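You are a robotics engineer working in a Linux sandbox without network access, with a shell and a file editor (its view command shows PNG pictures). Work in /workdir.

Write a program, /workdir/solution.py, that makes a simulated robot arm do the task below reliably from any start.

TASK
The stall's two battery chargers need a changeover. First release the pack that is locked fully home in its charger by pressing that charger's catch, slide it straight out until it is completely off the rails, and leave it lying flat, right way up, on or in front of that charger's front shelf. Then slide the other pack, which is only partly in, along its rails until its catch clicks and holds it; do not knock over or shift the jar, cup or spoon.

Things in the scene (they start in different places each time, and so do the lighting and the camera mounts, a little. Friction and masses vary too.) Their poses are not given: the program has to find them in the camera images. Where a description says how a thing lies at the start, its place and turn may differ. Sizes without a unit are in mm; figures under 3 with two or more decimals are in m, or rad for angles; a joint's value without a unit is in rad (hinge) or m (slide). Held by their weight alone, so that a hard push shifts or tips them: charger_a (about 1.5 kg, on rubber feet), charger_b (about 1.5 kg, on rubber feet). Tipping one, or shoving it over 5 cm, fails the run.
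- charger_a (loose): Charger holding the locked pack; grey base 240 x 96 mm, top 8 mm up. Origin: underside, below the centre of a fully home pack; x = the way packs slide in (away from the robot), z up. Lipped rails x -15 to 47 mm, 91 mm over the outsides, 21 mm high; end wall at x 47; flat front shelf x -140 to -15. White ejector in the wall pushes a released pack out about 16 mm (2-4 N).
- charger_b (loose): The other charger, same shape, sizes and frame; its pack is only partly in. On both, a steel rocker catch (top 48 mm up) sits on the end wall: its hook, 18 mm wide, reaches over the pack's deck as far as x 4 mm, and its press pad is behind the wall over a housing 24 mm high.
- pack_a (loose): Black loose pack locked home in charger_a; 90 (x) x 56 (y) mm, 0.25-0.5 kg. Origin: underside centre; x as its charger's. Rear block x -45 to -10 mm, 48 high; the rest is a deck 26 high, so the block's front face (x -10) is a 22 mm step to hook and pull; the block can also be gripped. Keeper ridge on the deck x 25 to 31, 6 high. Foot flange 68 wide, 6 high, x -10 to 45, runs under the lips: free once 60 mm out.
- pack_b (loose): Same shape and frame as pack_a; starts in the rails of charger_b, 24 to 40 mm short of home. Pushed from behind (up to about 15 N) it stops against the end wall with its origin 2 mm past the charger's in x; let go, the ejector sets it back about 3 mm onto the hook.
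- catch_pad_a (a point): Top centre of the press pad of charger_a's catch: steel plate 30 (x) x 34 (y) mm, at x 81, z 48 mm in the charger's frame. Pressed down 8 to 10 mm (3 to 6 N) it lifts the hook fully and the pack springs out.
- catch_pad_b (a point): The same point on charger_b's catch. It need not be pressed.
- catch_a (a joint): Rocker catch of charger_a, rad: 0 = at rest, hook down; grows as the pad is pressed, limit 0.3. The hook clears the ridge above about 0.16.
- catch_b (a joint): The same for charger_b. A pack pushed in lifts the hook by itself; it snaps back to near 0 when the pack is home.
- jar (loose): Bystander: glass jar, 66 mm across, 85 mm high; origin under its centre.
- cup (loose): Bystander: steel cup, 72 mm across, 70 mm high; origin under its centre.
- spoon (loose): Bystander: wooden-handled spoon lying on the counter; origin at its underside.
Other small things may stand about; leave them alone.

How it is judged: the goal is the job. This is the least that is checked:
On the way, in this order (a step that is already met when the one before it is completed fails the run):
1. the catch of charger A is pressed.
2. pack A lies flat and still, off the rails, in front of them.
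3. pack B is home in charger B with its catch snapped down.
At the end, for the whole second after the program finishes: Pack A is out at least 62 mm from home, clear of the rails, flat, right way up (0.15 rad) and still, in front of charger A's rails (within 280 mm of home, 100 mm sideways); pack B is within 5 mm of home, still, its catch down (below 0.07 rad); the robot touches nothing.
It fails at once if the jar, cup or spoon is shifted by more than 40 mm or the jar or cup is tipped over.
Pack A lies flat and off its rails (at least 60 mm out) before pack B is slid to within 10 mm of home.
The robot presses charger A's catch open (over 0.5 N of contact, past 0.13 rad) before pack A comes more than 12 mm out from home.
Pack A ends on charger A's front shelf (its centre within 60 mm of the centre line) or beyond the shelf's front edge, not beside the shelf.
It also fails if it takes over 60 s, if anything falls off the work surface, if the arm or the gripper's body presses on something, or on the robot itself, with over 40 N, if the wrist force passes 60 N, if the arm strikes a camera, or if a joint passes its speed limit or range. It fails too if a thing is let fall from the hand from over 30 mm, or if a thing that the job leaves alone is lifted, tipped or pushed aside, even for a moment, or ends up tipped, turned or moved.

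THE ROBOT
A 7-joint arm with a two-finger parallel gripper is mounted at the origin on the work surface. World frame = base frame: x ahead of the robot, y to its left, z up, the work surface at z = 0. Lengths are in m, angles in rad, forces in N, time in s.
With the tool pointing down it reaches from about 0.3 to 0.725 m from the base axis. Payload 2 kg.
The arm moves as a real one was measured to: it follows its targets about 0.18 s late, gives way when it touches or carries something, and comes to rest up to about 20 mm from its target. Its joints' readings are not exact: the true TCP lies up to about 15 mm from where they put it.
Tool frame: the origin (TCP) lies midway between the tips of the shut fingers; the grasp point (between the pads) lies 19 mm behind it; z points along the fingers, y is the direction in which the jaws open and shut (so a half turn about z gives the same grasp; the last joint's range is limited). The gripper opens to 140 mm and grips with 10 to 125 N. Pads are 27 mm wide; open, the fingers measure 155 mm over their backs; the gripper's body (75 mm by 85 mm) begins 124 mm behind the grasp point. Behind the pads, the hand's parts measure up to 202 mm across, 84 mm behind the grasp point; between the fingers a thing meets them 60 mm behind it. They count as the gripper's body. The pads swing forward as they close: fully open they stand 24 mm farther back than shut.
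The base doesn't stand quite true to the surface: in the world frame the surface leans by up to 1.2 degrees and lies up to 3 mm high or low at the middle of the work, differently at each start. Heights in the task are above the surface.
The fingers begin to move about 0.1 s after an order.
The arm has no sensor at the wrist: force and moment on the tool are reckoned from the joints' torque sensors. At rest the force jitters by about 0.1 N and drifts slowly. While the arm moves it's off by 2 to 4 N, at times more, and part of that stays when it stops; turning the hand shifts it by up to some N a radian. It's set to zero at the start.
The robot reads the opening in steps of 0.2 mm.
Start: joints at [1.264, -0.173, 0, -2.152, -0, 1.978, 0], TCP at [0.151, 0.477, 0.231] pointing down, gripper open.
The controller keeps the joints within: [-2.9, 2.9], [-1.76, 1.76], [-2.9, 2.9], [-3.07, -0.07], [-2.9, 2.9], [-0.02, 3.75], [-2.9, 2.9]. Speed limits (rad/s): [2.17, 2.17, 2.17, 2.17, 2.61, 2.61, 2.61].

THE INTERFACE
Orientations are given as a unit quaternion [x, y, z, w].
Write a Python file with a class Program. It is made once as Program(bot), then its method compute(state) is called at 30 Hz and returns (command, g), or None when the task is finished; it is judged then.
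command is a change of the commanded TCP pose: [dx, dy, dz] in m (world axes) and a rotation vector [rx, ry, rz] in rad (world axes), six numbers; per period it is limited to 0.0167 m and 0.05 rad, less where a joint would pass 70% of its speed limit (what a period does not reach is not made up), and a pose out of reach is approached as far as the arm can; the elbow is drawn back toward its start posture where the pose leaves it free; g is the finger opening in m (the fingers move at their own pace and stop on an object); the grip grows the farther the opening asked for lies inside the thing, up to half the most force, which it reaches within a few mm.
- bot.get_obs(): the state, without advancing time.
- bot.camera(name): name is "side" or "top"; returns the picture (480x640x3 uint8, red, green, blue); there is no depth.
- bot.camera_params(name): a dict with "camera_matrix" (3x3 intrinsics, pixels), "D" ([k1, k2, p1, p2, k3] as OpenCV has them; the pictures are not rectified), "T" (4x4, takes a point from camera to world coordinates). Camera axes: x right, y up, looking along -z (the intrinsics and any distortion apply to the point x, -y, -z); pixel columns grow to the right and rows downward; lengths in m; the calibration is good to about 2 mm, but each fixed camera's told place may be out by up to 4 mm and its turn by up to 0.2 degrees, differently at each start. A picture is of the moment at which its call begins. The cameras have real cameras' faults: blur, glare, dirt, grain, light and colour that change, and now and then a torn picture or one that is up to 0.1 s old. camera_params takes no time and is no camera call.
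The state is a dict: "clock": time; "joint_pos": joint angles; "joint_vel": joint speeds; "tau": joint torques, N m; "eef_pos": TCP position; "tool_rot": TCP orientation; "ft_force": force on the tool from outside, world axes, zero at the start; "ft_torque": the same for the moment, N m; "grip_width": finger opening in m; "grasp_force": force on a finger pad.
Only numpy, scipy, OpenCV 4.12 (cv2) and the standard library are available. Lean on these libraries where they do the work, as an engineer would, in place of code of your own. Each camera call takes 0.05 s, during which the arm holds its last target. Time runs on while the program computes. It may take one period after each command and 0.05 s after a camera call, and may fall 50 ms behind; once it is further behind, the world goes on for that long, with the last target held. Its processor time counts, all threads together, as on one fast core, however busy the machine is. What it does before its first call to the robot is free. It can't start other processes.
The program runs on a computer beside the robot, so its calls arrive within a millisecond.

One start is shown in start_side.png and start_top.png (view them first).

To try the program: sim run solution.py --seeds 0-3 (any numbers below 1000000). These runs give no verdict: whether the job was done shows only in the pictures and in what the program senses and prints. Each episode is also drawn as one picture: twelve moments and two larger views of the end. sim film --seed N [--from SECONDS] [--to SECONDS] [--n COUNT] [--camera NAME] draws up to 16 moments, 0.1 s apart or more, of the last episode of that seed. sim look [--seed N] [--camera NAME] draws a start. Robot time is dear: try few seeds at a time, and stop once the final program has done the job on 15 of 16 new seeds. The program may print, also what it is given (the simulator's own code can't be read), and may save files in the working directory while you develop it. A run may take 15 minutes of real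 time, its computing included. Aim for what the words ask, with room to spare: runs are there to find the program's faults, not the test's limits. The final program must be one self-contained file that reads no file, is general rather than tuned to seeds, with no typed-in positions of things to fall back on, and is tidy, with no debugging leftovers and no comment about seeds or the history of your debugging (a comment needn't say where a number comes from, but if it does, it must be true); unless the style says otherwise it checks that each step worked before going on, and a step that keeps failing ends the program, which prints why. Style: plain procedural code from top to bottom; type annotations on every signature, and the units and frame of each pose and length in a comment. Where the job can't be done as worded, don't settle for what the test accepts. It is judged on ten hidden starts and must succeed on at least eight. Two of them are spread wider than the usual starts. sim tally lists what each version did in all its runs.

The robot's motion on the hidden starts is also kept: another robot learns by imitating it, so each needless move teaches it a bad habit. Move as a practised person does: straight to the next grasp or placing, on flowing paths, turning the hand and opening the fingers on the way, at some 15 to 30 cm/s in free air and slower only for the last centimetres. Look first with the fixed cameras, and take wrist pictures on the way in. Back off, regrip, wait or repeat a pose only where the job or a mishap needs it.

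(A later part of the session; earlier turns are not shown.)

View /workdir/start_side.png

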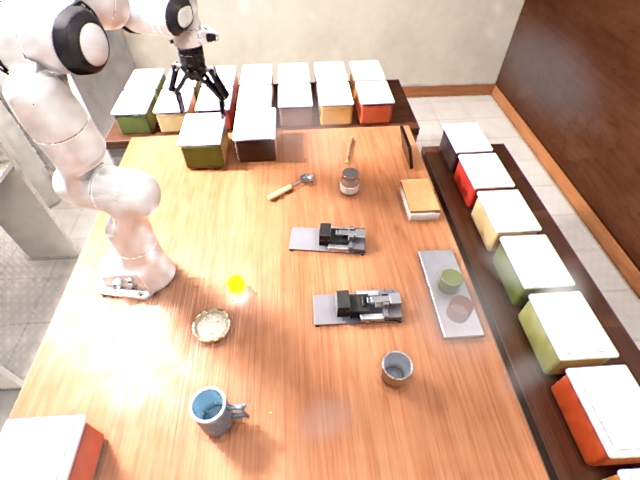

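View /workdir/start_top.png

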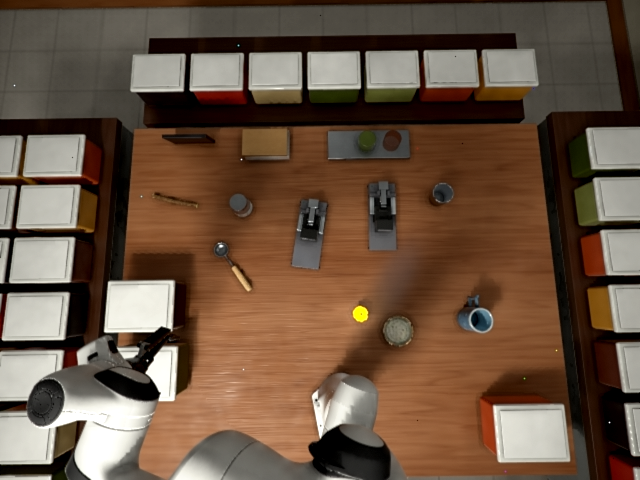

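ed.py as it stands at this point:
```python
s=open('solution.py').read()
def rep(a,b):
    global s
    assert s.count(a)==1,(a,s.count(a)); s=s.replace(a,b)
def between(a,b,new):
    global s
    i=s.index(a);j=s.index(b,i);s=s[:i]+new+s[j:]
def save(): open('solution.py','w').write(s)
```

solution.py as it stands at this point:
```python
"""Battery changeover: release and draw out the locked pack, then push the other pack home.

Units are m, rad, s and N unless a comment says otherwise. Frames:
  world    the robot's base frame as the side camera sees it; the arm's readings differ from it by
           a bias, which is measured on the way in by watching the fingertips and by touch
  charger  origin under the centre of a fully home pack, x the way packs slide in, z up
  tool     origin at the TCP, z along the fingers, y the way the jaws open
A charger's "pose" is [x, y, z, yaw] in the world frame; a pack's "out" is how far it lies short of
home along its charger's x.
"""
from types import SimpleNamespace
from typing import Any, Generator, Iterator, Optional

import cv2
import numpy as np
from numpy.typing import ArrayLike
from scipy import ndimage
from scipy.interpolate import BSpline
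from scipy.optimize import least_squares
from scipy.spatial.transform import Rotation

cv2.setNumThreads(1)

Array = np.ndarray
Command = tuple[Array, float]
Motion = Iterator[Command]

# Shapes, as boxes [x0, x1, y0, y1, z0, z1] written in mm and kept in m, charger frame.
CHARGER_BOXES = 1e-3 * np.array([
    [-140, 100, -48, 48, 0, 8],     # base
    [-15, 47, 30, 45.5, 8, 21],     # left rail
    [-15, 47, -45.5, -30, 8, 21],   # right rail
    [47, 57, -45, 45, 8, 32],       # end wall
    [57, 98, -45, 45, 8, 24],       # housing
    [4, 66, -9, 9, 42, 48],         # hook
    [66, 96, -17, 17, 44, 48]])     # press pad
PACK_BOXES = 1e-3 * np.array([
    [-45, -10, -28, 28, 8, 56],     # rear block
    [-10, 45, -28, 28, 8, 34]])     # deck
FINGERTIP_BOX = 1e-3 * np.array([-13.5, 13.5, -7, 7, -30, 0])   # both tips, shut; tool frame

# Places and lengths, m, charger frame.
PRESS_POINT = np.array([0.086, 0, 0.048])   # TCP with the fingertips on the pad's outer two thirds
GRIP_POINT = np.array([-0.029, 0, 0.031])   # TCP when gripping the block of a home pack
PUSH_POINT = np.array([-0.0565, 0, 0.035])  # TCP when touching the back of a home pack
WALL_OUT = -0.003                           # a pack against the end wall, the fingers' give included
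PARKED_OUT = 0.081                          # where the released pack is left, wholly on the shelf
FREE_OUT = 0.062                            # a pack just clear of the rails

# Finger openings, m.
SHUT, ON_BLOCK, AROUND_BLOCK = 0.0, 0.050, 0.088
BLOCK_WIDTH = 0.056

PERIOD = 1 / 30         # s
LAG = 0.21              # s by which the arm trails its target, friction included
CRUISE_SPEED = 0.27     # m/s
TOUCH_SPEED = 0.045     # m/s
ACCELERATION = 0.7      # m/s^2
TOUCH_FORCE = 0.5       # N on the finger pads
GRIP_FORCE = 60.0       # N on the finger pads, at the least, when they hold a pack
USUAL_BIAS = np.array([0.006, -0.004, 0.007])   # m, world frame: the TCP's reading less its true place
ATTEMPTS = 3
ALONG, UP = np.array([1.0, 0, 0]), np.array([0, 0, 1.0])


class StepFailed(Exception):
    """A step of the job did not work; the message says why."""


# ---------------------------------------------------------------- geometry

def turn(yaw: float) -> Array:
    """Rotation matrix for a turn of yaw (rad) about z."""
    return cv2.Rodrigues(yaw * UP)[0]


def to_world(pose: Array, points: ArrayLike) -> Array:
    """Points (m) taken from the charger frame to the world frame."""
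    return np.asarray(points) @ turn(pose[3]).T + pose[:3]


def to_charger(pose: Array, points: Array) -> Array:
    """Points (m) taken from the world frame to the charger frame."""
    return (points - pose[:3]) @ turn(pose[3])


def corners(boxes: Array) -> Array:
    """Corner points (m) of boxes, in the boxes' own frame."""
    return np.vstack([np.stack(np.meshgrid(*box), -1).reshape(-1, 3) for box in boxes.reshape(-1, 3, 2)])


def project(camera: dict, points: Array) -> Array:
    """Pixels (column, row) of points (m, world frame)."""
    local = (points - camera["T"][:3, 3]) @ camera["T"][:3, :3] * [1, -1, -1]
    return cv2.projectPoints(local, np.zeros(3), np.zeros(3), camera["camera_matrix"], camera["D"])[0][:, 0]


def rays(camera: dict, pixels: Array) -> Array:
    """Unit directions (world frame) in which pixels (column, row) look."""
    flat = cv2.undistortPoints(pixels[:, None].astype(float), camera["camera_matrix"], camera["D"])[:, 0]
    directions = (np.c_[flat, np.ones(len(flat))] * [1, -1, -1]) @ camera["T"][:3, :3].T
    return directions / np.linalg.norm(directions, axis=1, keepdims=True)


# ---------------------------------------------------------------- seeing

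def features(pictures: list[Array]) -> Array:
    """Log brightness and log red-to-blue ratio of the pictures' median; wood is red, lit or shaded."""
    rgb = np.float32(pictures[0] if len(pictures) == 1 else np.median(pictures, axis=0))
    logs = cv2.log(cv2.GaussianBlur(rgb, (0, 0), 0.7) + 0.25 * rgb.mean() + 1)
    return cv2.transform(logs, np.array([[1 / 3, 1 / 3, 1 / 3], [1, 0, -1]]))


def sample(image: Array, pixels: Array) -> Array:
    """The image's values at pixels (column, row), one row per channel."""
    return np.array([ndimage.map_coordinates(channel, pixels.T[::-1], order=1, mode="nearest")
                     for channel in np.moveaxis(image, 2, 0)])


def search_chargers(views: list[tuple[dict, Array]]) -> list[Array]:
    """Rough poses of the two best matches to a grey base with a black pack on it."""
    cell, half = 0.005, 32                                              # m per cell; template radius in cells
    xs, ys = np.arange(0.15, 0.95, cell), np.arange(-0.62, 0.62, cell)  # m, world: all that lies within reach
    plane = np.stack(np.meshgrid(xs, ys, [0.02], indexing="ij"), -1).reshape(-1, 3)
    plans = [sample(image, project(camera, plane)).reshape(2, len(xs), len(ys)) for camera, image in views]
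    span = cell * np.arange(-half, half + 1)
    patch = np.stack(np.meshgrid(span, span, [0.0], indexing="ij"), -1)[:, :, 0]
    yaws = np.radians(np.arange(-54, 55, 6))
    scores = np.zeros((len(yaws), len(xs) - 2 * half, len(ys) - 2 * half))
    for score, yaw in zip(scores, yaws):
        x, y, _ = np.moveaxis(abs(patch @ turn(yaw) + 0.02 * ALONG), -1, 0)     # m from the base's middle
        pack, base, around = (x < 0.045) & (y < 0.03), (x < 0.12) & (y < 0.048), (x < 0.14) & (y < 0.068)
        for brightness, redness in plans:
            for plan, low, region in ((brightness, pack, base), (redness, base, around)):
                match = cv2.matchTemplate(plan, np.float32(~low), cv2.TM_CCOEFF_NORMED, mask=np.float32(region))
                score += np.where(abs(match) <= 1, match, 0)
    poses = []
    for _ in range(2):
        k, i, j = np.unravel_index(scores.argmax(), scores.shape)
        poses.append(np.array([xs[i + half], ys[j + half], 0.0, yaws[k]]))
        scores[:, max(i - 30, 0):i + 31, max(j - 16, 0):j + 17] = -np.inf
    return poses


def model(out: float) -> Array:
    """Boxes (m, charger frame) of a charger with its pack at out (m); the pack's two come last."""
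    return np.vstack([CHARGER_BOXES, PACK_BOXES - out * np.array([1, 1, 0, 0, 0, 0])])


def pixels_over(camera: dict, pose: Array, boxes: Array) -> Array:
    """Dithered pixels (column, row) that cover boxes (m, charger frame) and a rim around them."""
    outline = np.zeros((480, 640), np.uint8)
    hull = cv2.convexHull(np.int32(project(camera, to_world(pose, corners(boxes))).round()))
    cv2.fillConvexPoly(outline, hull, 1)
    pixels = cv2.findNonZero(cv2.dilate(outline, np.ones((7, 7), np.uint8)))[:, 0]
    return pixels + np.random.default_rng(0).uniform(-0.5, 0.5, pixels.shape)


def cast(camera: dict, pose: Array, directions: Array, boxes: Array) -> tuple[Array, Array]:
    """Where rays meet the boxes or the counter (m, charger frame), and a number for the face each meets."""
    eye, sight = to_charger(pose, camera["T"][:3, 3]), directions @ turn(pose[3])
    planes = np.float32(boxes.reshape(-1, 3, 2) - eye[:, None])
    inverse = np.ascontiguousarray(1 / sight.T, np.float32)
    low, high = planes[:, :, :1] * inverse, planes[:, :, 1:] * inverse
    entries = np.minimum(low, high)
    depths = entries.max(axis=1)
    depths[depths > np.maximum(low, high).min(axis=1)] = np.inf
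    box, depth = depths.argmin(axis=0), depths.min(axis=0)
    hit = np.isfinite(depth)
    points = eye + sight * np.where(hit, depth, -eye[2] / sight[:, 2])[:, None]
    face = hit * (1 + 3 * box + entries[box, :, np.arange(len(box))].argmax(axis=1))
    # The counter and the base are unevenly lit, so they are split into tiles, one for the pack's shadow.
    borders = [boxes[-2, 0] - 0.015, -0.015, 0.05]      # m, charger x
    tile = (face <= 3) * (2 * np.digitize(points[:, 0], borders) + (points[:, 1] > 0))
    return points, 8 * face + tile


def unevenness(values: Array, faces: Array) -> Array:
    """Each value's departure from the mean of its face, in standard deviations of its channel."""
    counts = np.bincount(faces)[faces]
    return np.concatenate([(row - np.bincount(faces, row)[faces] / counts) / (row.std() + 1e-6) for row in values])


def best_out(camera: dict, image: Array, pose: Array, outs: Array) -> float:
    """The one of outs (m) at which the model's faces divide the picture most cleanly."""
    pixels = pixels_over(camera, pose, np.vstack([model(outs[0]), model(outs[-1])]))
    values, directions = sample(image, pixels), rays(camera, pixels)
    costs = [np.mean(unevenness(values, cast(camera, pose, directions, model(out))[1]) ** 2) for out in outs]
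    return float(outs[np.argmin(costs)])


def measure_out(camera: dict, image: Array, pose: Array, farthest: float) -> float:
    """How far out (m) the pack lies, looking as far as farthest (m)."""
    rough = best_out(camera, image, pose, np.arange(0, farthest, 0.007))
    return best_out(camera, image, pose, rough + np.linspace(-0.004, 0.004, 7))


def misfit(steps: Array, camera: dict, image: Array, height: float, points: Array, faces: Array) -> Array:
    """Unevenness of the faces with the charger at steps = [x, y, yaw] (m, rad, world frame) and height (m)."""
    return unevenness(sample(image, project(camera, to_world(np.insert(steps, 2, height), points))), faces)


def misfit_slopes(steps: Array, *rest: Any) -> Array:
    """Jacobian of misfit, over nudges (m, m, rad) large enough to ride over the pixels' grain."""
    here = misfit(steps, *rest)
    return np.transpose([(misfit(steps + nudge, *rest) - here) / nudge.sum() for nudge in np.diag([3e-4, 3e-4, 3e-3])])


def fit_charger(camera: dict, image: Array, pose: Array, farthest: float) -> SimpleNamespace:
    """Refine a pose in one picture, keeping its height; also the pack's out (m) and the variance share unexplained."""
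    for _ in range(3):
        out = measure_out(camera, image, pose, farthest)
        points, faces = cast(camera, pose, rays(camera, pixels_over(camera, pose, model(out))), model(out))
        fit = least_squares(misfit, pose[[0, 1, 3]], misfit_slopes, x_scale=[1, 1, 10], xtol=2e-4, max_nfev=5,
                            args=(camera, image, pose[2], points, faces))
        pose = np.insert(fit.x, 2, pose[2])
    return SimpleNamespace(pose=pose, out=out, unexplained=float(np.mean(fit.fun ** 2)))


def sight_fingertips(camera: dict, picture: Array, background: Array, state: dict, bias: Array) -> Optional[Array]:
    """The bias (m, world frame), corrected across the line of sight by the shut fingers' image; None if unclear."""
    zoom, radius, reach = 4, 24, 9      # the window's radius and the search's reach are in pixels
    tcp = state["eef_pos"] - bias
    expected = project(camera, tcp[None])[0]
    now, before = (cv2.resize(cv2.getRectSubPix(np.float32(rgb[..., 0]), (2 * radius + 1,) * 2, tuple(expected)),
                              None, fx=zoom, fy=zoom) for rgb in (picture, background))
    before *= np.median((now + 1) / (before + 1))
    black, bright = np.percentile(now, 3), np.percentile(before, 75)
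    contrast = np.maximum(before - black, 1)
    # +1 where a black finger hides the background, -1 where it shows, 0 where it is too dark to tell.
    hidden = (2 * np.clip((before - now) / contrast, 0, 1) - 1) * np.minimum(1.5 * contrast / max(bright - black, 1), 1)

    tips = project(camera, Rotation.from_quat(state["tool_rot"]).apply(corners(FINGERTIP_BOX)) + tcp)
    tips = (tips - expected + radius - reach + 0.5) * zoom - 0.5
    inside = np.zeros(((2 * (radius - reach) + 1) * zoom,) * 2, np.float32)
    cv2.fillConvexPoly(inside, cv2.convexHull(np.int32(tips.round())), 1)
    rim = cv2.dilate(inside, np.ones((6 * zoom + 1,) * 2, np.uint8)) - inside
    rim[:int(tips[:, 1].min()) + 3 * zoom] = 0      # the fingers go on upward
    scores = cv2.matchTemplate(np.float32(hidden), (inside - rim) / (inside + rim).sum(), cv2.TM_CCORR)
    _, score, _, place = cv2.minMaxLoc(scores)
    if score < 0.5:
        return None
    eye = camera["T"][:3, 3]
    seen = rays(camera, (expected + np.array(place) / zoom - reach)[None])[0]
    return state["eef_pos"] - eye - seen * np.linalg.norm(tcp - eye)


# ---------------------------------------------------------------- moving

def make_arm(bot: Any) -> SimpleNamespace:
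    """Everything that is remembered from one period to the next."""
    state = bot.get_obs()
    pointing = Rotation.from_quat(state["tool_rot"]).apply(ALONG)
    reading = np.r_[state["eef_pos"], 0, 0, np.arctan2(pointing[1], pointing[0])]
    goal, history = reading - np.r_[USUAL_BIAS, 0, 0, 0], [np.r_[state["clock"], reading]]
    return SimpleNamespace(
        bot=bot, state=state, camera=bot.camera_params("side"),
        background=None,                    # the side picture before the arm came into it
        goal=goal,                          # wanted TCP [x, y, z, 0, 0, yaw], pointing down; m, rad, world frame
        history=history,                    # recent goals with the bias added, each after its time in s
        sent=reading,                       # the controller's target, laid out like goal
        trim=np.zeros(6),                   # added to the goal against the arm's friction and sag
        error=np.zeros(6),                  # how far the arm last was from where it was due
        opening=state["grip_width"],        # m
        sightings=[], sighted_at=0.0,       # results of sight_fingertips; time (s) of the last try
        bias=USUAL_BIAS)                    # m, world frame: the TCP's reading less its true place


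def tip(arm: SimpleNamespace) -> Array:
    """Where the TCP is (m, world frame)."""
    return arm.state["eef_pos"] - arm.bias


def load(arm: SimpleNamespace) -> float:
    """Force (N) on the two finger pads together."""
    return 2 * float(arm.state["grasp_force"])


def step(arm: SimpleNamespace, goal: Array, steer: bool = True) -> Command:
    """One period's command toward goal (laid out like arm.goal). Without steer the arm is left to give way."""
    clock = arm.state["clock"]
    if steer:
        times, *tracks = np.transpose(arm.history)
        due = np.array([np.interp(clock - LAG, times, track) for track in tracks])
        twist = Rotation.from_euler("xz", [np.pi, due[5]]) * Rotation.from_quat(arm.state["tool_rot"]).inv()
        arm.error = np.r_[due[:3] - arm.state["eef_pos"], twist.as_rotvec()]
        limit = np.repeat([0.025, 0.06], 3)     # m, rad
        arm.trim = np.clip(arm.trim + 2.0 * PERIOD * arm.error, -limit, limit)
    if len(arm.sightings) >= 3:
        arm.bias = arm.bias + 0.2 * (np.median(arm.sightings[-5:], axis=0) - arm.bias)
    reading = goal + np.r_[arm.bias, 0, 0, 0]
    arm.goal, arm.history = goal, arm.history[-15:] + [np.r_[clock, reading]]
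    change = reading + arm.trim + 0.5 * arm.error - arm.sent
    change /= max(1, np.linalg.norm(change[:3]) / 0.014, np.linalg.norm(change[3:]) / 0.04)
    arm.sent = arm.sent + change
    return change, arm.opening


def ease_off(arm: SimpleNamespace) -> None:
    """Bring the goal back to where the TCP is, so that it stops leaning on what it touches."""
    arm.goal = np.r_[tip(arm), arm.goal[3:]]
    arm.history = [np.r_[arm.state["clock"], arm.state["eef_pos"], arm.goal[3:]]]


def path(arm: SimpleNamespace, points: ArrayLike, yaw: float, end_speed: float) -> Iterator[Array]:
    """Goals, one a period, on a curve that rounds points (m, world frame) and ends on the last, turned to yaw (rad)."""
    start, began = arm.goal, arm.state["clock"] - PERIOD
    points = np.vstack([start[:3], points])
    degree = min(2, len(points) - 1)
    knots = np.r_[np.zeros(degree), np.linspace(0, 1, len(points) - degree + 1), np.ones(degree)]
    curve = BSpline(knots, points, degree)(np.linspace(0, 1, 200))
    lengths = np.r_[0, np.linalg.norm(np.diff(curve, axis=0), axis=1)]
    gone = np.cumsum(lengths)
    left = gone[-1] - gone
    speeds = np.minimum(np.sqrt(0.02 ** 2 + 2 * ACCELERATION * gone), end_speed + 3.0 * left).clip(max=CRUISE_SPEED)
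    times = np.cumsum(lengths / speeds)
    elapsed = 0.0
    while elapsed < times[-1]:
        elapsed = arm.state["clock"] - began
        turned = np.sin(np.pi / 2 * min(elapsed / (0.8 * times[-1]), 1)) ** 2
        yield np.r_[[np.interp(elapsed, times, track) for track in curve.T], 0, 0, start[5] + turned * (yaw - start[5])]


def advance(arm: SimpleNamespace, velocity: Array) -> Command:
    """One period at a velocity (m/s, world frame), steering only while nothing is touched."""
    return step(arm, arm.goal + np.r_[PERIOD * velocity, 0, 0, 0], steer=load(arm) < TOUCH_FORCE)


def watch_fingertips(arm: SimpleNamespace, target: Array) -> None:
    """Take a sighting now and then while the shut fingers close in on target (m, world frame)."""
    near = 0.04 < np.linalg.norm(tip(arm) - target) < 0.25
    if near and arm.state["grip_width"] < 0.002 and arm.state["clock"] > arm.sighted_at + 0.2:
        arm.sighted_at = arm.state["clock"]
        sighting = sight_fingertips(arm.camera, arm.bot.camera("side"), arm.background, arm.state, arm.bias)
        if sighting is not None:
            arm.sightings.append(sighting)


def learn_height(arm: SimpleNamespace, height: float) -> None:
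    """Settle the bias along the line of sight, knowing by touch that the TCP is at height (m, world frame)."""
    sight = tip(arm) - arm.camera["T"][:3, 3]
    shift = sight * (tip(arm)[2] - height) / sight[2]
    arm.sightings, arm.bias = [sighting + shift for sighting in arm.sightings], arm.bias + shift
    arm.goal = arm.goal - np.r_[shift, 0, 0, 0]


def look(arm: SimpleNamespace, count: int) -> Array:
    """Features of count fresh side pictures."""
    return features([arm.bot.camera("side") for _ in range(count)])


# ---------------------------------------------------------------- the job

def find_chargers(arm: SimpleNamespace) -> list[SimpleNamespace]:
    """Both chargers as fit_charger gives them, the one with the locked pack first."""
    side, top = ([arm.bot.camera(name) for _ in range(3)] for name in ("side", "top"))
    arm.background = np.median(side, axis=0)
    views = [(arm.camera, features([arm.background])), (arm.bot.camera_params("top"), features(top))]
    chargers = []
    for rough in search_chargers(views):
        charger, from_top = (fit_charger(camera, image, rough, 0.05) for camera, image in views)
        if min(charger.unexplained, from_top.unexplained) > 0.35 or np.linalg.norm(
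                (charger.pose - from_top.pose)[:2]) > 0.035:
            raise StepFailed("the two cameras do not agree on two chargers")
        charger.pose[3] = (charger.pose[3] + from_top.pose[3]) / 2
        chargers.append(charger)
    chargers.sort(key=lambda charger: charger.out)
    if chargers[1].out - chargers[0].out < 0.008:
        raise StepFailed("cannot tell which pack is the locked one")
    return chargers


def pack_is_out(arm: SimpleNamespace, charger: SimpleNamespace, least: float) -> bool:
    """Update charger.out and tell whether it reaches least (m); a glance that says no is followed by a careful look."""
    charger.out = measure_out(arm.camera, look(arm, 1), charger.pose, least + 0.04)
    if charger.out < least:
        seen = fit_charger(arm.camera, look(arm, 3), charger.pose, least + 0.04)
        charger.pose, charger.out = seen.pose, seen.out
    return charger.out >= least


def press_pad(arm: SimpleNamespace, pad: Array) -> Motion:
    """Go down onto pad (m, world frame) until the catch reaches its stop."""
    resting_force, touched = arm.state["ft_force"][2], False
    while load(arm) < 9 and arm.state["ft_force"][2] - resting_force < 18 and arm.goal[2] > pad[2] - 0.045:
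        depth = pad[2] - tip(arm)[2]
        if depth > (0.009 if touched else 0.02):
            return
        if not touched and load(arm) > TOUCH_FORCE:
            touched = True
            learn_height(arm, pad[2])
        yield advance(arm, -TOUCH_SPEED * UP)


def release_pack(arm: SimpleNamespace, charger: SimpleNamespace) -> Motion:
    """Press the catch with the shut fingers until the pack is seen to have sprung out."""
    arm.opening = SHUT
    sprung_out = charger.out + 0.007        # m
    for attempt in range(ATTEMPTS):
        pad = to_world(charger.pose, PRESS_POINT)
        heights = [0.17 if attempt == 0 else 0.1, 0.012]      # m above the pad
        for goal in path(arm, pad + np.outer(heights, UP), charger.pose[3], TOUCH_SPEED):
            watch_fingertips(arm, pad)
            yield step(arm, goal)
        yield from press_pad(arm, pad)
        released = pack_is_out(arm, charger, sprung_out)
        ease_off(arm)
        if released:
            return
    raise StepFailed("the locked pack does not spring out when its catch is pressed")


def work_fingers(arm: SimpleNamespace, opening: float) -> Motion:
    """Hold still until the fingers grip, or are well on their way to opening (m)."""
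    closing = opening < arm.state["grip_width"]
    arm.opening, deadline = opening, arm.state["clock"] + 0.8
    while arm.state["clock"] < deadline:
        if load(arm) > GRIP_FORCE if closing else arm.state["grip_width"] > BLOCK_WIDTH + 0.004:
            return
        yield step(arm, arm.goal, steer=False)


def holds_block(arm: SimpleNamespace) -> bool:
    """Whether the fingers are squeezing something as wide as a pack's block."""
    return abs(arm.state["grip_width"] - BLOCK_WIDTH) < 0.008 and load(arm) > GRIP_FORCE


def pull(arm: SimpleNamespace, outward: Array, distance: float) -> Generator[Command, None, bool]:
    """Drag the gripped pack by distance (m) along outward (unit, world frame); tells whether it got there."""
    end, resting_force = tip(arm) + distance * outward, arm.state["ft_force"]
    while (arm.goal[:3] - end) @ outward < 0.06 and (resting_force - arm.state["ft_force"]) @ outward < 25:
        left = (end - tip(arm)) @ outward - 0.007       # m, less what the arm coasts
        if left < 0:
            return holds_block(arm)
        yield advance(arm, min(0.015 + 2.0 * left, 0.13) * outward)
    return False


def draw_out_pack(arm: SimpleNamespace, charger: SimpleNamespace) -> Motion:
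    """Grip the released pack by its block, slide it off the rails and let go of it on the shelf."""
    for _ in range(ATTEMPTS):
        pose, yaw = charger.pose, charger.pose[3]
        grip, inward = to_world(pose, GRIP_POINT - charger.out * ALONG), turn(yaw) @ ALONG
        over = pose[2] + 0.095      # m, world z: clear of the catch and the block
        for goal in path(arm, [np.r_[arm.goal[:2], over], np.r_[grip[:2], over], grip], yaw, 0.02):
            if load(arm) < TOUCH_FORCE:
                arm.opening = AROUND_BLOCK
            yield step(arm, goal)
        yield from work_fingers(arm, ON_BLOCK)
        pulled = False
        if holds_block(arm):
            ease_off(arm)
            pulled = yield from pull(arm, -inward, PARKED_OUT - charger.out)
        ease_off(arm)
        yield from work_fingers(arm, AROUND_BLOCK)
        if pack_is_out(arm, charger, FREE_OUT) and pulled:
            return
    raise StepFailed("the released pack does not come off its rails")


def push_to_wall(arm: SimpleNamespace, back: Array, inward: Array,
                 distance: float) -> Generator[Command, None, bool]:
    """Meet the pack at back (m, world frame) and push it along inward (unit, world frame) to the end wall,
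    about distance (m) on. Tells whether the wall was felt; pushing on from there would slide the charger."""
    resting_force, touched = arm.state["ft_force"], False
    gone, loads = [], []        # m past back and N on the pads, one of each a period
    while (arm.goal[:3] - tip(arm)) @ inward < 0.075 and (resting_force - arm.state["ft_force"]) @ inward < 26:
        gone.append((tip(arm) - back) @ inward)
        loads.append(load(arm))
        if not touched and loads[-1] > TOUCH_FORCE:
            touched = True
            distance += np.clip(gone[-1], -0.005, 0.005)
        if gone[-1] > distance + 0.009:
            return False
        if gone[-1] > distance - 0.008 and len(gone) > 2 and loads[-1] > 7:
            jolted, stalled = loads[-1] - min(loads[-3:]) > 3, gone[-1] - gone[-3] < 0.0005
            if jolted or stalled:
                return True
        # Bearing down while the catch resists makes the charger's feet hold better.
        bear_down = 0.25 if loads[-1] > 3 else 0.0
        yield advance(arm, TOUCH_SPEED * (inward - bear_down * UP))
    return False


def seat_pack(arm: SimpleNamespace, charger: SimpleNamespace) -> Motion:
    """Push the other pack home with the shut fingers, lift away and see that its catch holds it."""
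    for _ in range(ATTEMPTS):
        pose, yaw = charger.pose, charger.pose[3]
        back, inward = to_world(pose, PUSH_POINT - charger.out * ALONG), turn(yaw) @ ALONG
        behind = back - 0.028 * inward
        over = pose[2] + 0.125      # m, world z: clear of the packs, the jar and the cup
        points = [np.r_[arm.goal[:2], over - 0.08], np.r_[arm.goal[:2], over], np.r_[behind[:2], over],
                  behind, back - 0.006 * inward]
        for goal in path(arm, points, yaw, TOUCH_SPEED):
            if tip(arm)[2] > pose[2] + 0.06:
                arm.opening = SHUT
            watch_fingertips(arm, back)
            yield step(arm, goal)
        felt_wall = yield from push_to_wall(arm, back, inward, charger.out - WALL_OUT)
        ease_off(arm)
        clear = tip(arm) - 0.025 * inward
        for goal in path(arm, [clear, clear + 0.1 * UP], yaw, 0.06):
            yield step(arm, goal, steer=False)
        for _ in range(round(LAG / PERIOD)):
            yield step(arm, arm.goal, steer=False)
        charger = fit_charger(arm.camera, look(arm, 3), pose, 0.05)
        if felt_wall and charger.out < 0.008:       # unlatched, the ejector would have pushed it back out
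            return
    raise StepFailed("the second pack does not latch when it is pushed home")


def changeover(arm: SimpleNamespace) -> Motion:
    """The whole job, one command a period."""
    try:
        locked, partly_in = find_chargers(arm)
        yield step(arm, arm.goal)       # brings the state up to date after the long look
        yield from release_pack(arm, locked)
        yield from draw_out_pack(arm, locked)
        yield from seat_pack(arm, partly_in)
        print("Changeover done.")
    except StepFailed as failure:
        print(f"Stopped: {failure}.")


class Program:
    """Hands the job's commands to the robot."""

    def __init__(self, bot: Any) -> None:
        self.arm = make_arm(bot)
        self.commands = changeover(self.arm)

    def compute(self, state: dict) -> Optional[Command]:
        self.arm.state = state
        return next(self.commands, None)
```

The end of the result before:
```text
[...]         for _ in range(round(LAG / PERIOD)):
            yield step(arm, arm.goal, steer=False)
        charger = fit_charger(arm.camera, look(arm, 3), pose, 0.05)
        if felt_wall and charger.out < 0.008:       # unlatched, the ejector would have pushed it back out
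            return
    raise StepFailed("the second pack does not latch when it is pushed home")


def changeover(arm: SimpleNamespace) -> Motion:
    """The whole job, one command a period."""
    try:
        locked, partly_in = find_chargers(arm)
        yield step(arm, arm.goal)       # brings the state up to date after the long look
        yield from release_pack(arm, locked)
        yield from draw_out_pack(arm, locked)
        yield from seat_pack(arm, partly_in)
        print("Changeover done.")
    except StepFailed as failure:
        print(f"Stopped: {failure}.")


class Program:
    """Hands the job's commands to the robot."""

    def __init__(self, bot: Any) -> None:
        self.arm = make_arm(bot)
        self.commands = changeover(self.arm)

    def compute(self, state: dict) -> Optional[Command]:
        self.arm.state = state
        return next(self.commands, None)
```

```bash
cd /workdir; python3 - <<'E'
from ed import *
rep('start, began = arm.goal, arm.state["clock"] - PERIOD','start = arm.goal')
rep('''    elapsed = 0.0
    while elapsed < times[-1]:
        elapsed = arm.state["clock"] - began
''','''    elapsed, clock = 0.0, arm.state["clock"] - PERIOD       # s
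    while elapsed < times[-1]:
        # The time of one camera call is made up, so that the hand flows on; a longer hold-up is not.
        elapsed, clock = elapsed + min(arm.state["clock"] - clock, 0.09), arm.state["clock"]
''')
rep('''    """Goals, one a period, on a curve that rounds points (m, world frame) and ends on the last, turned to yaw (rad)."""''',
'''    """Goals, one a period, on a curve that rounds points (m, world frame).
    It reaches the last point at end_speed (m/s), turned to yaw (rad, world frame)."""''')
rep('        yield step(arm, arm.goal)       # brings the state up to date after the long look\n','')
rep('0.17 if attempt == 0 else 0.1,','0.17 if attempt == 0 else 0.07,')
rep('charger.pose[3], TOUCH_SPEED):','charger.pose[3], PRESS_SPEED):')
rep('-TOUCH_SPEED * UP','-PRESS_SPEED * UP')
rep('TOUCH_SPEED = 0.045     # m/s','PRESS_SPEED = 0.06      # m/s\nPUSH_SPEED = 0.045      # m/s')
rep('TOUCH_SPEED * (inward','PUSH_SPEED * (inward');rep('yaw, TOUCH_SPEED)','yaw, PUSH_SPEED)')
rep('''        if released:
            return
''','''        if released:
            return
        for goal in path(arm, [np.r_[arm.goal[:2], pad[2] + 0.07]], charger.pose[3], 0.04):
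            yield step(arm, goal)
''')
rep('load(arm) < 9 and','load(arm) < 10 and')
rep('np.r_[arm.goal[:2], over - 0.08]','arm.goal[:3] + 0.014 * UP')
rep("# TCP with the fingertips on the pad's outer two thirds","# TCP on the press pad, a little beyond its middle for leverage")
rep('''        if min(charger.unexplained, from_top.unexplained) > 0.35 or np.linalg.norm(
                (charger.pose - from_top.pose)[:2]) > 0.035:
''','''        apart = np.linalg.norm((charger.pose - from_top.pose)[:2])      # m
        if apart > 0.035 or min(charger.unexplained, from_top.unexplained) > 0.35:
''')
between('def misfit(','def fit_charger','''def misfit(place: Array, camera: dict, image: Array, height: float, points: Array, faces: Array) -> Array:
    """Unevenness of the faces with the charger at place = [x, y, yaw] and height (m, rad, world frame)."""
    return unevenness(sample(image, project(camera, to_world(np.insert(place, 2, height), points))), faces)


def misfit_slopes(place: Array, *rest: Any) -> Array:
    """Jacobian of misfit, over nudges (m, m, rad) large enough to ride over the pixels' grain."""
    here = misfit(place, *rest)
    return np.transpose([(misfit(place + nudge, *rest) - here) / nudge.sum() for nudge in np.diag([3e-4, 3e-4, 3e-3])])


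''')
rep('''        if load(arm) > GRIP_FORCE if closing else arm.state["grip_width"] > BLOCK_WIDTH + 0.004:
''','''        gripped, let_go = load(arm) > GRIP_FORCE, arm.state["grip_width"] > BLOCK_WIDTH + 0.004
        if gripped if closing else let_go:
''')
rep('pad = to_world(charger.pose, PRESS_POINT)\n','pad = to_world(charger.pose, PRESS_POINT)              # m, world frame\n')
rep('''        pose, yaw = charger.pose, charger.pose[3]
        grip, inward = to_world(pose, GRIP_POINT - charger.out * ALONG), turn(yaw) @ ALONG
''','''        pose, yaw = charger.pose, charger.pose[3]
        grip, inward = to_world(pose, GRIP_POINT - charger.out * ALONG), turn(yaw) @ ALONG      # m, unit; world frame
''')
rep('''PUSH_POINT - charger.out * ALONG), turn(yaw) @ ALONG
        behind = back - 0.028 * inward
        over = pose[2] + 0.125      #''','''PUSH_POINT - charger.out * ALONG), turn(yaw) @ ALONG      # m, unit; world frame
        behind = back - 0.028 * inward      # m, world frame: where the fingers come down
        over = pose[2] + 0.125              #''')
rep('clear = tip(arm) - 0.025 * inward\n','clear = tip(arm) - 0.025 * inward   # m, world frame\n')
rep('depth = pad[2] - tip(arm)[2]\n','depth = pad[2] - tip(arm)[2]        # m below the resting pad\n')
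rep('tcp = state["eef_pos"] - bias\n','tcp = state["eef_pos"] - bias       # m, world frame\n')
rep('''    gone = np.cumsum(lengths)
    left = gone[-1] - gone
''','''    gone = np.cumsum(lengths)       # m along the curve
    left = gone[-1] - gone
''')
save()
E
sed -i 's/d-0.014/d-0.02/' fault_tail.py
cat solution.py dbg_tail.py fault_tail.py > fault.py; sim run fault.py --seeds 16 | tee out.txt; mv data/k$(awk '/key/{print $2}' out.txt).pkl data/r16.pkl; python3 summ.py 16; awk 'length>120' solution.py
```

```text
seed 16: ran (21.89 s, 1.02 s of it while the program computed)
  peaks (forces smoothed over 0.04 s; joint_speed as a share of its limit): {'wrist_N': 19.24, 'joint_speed': 0.47}
  printed:
    Changeover done.
    key 11461
seed 16 drawn, picture: /workdir/pics/film_25_16.png
1 run
== seed 16
  A [ 459.4  -92.9    0.0 -107.7] 1.3 0.12 B [469.5 268.2   0.0 248.0] 26.7 0.11
  sight  - [ 7 -3  8] [ 7 -4  7] [ 5 -3  8] [ 5 -2  9]
  5.0 fit [-1.3  0.1  0.0  2.4] out -1.3 u 0.13
  5.0 out -1.3 False
  sight  [ 5 -3  8] [ 6 -3  8] [ 5 -3  8]
  7.3 out 15.3 True
  10.1 fit [-0.2 -1.0  0.0 24.0] out 40.7 u 0.18
  10.1 out 40.7 False
  12.9 out 74.3 True
  sight  [ 8 -4  9] [ 9 -4  9] [ 9 -4  9] [10 -3 10] [ 9 -3 10]
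  17.0 fit [-0.1  1.3  0.0  6.6] out 14.0 u 0.10
  sight  [ 9 -3 11] [ 9 -3 11] [ 9 -2 11] [10 -4  9] [ 9 -2 12]
  20.4 fit [1.0 1.1 0.0 4.7] out 1.3 u 0.10
  release_pack   to  4.27 tip [122.7  -4.6  67.8] bias [ 6.2 -3.0  7.9] maxload 0.0
  press_pad      to  4.97 tip [123.2  -1.2  30.5] bias [ 6.0 -2.8  8.1] maxload 0.0
  release_pack   to  6.65 tip [85.1 -0.6 81.1] bias [ 5.4 -2.7  8.1] maxload 0.0
  press_pad      to  7.32 tip [82.2  2.1 44.4] bias [ 5.3 -3.9  9.7] maxload 9.2
  draw_out_pack  to  8.80 tip [-52.5  -0.2  37.0] bias [ 5.3 -3.9  9.7] maxload 16.7
  work_fingers   to  9.07 tip [-51.8  -0.3  31.1] bias [ 5.3 -3.9  9.7] maxload 2.0
  pull           to  9.90 tip [-68.8  -0.5  31.5] bias [ 5.3 -3.9  9.7] maxload 127.6
  work_fingers   to 10.07 tip [-73.9  -0.5  31.4] bias [ 5.3 -3.9  9.7] maxload 126.8
  draw_out_pack  to 11.61 tip [-74.4  -3.0  31.2] bias [ 5.3 -3.9  9.7] maxload 0.0
  work_fingers   to 11.88 tip [-72.2  -3.6  31.3] bias [ 5.3 -3.9  9.7] maxload 2.8
  pull           to 12.68 tip [-104.1   -5.2   32.0] bias [ 5.3 -3.9  9.7] maxload 126.3
  work_fingers   to 12.84 tip [-110.2   -5.3   32.0] bias [ 5.3 -3.9  9.7] maxload 125.9
  seat_pack      to 15.07 tip [-103.9    2.4   32.3] bias [ 9.1 -3.6  9.3] maxload 0.0
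  push_to_wall   to 15.91 tip [-70.2   2.7  36.0] bias [ 9.1 -3.6  9.3] maxload 5.7
      touch [-82.7   2.2  35.5] minz 29.8 x [-74.6 -74.2 -73.6 -72.9 -72.0 -71.1 -70.2] load [3.8 4.5 4.2 4.8 4.9 5.2 5.7]
  seat_pack      to 18.04 tip [-97.1   2.8  28.8] bias [ 9.2 -2.6 10.6] maxload 8.8
  push_to_wall   to 19.31 tip [-54.8   2.7  37.1] bias [ 9.2 -2.5 10.6] maxload 11.7
      touch [-69.8   3.4  36.5] minz 25.2 x [-64.5 -63.0 -61.4 -59.7 -58.2 -56.7 -54.8] load [ 9.9 11.3 10.6 11.0 11.2 10.3  9.1]
  seat_pack      to 20.34 tip [-71.8   2.6 132.8] bias [ 9.2 -2.5 10.6] maxload 15.1
```

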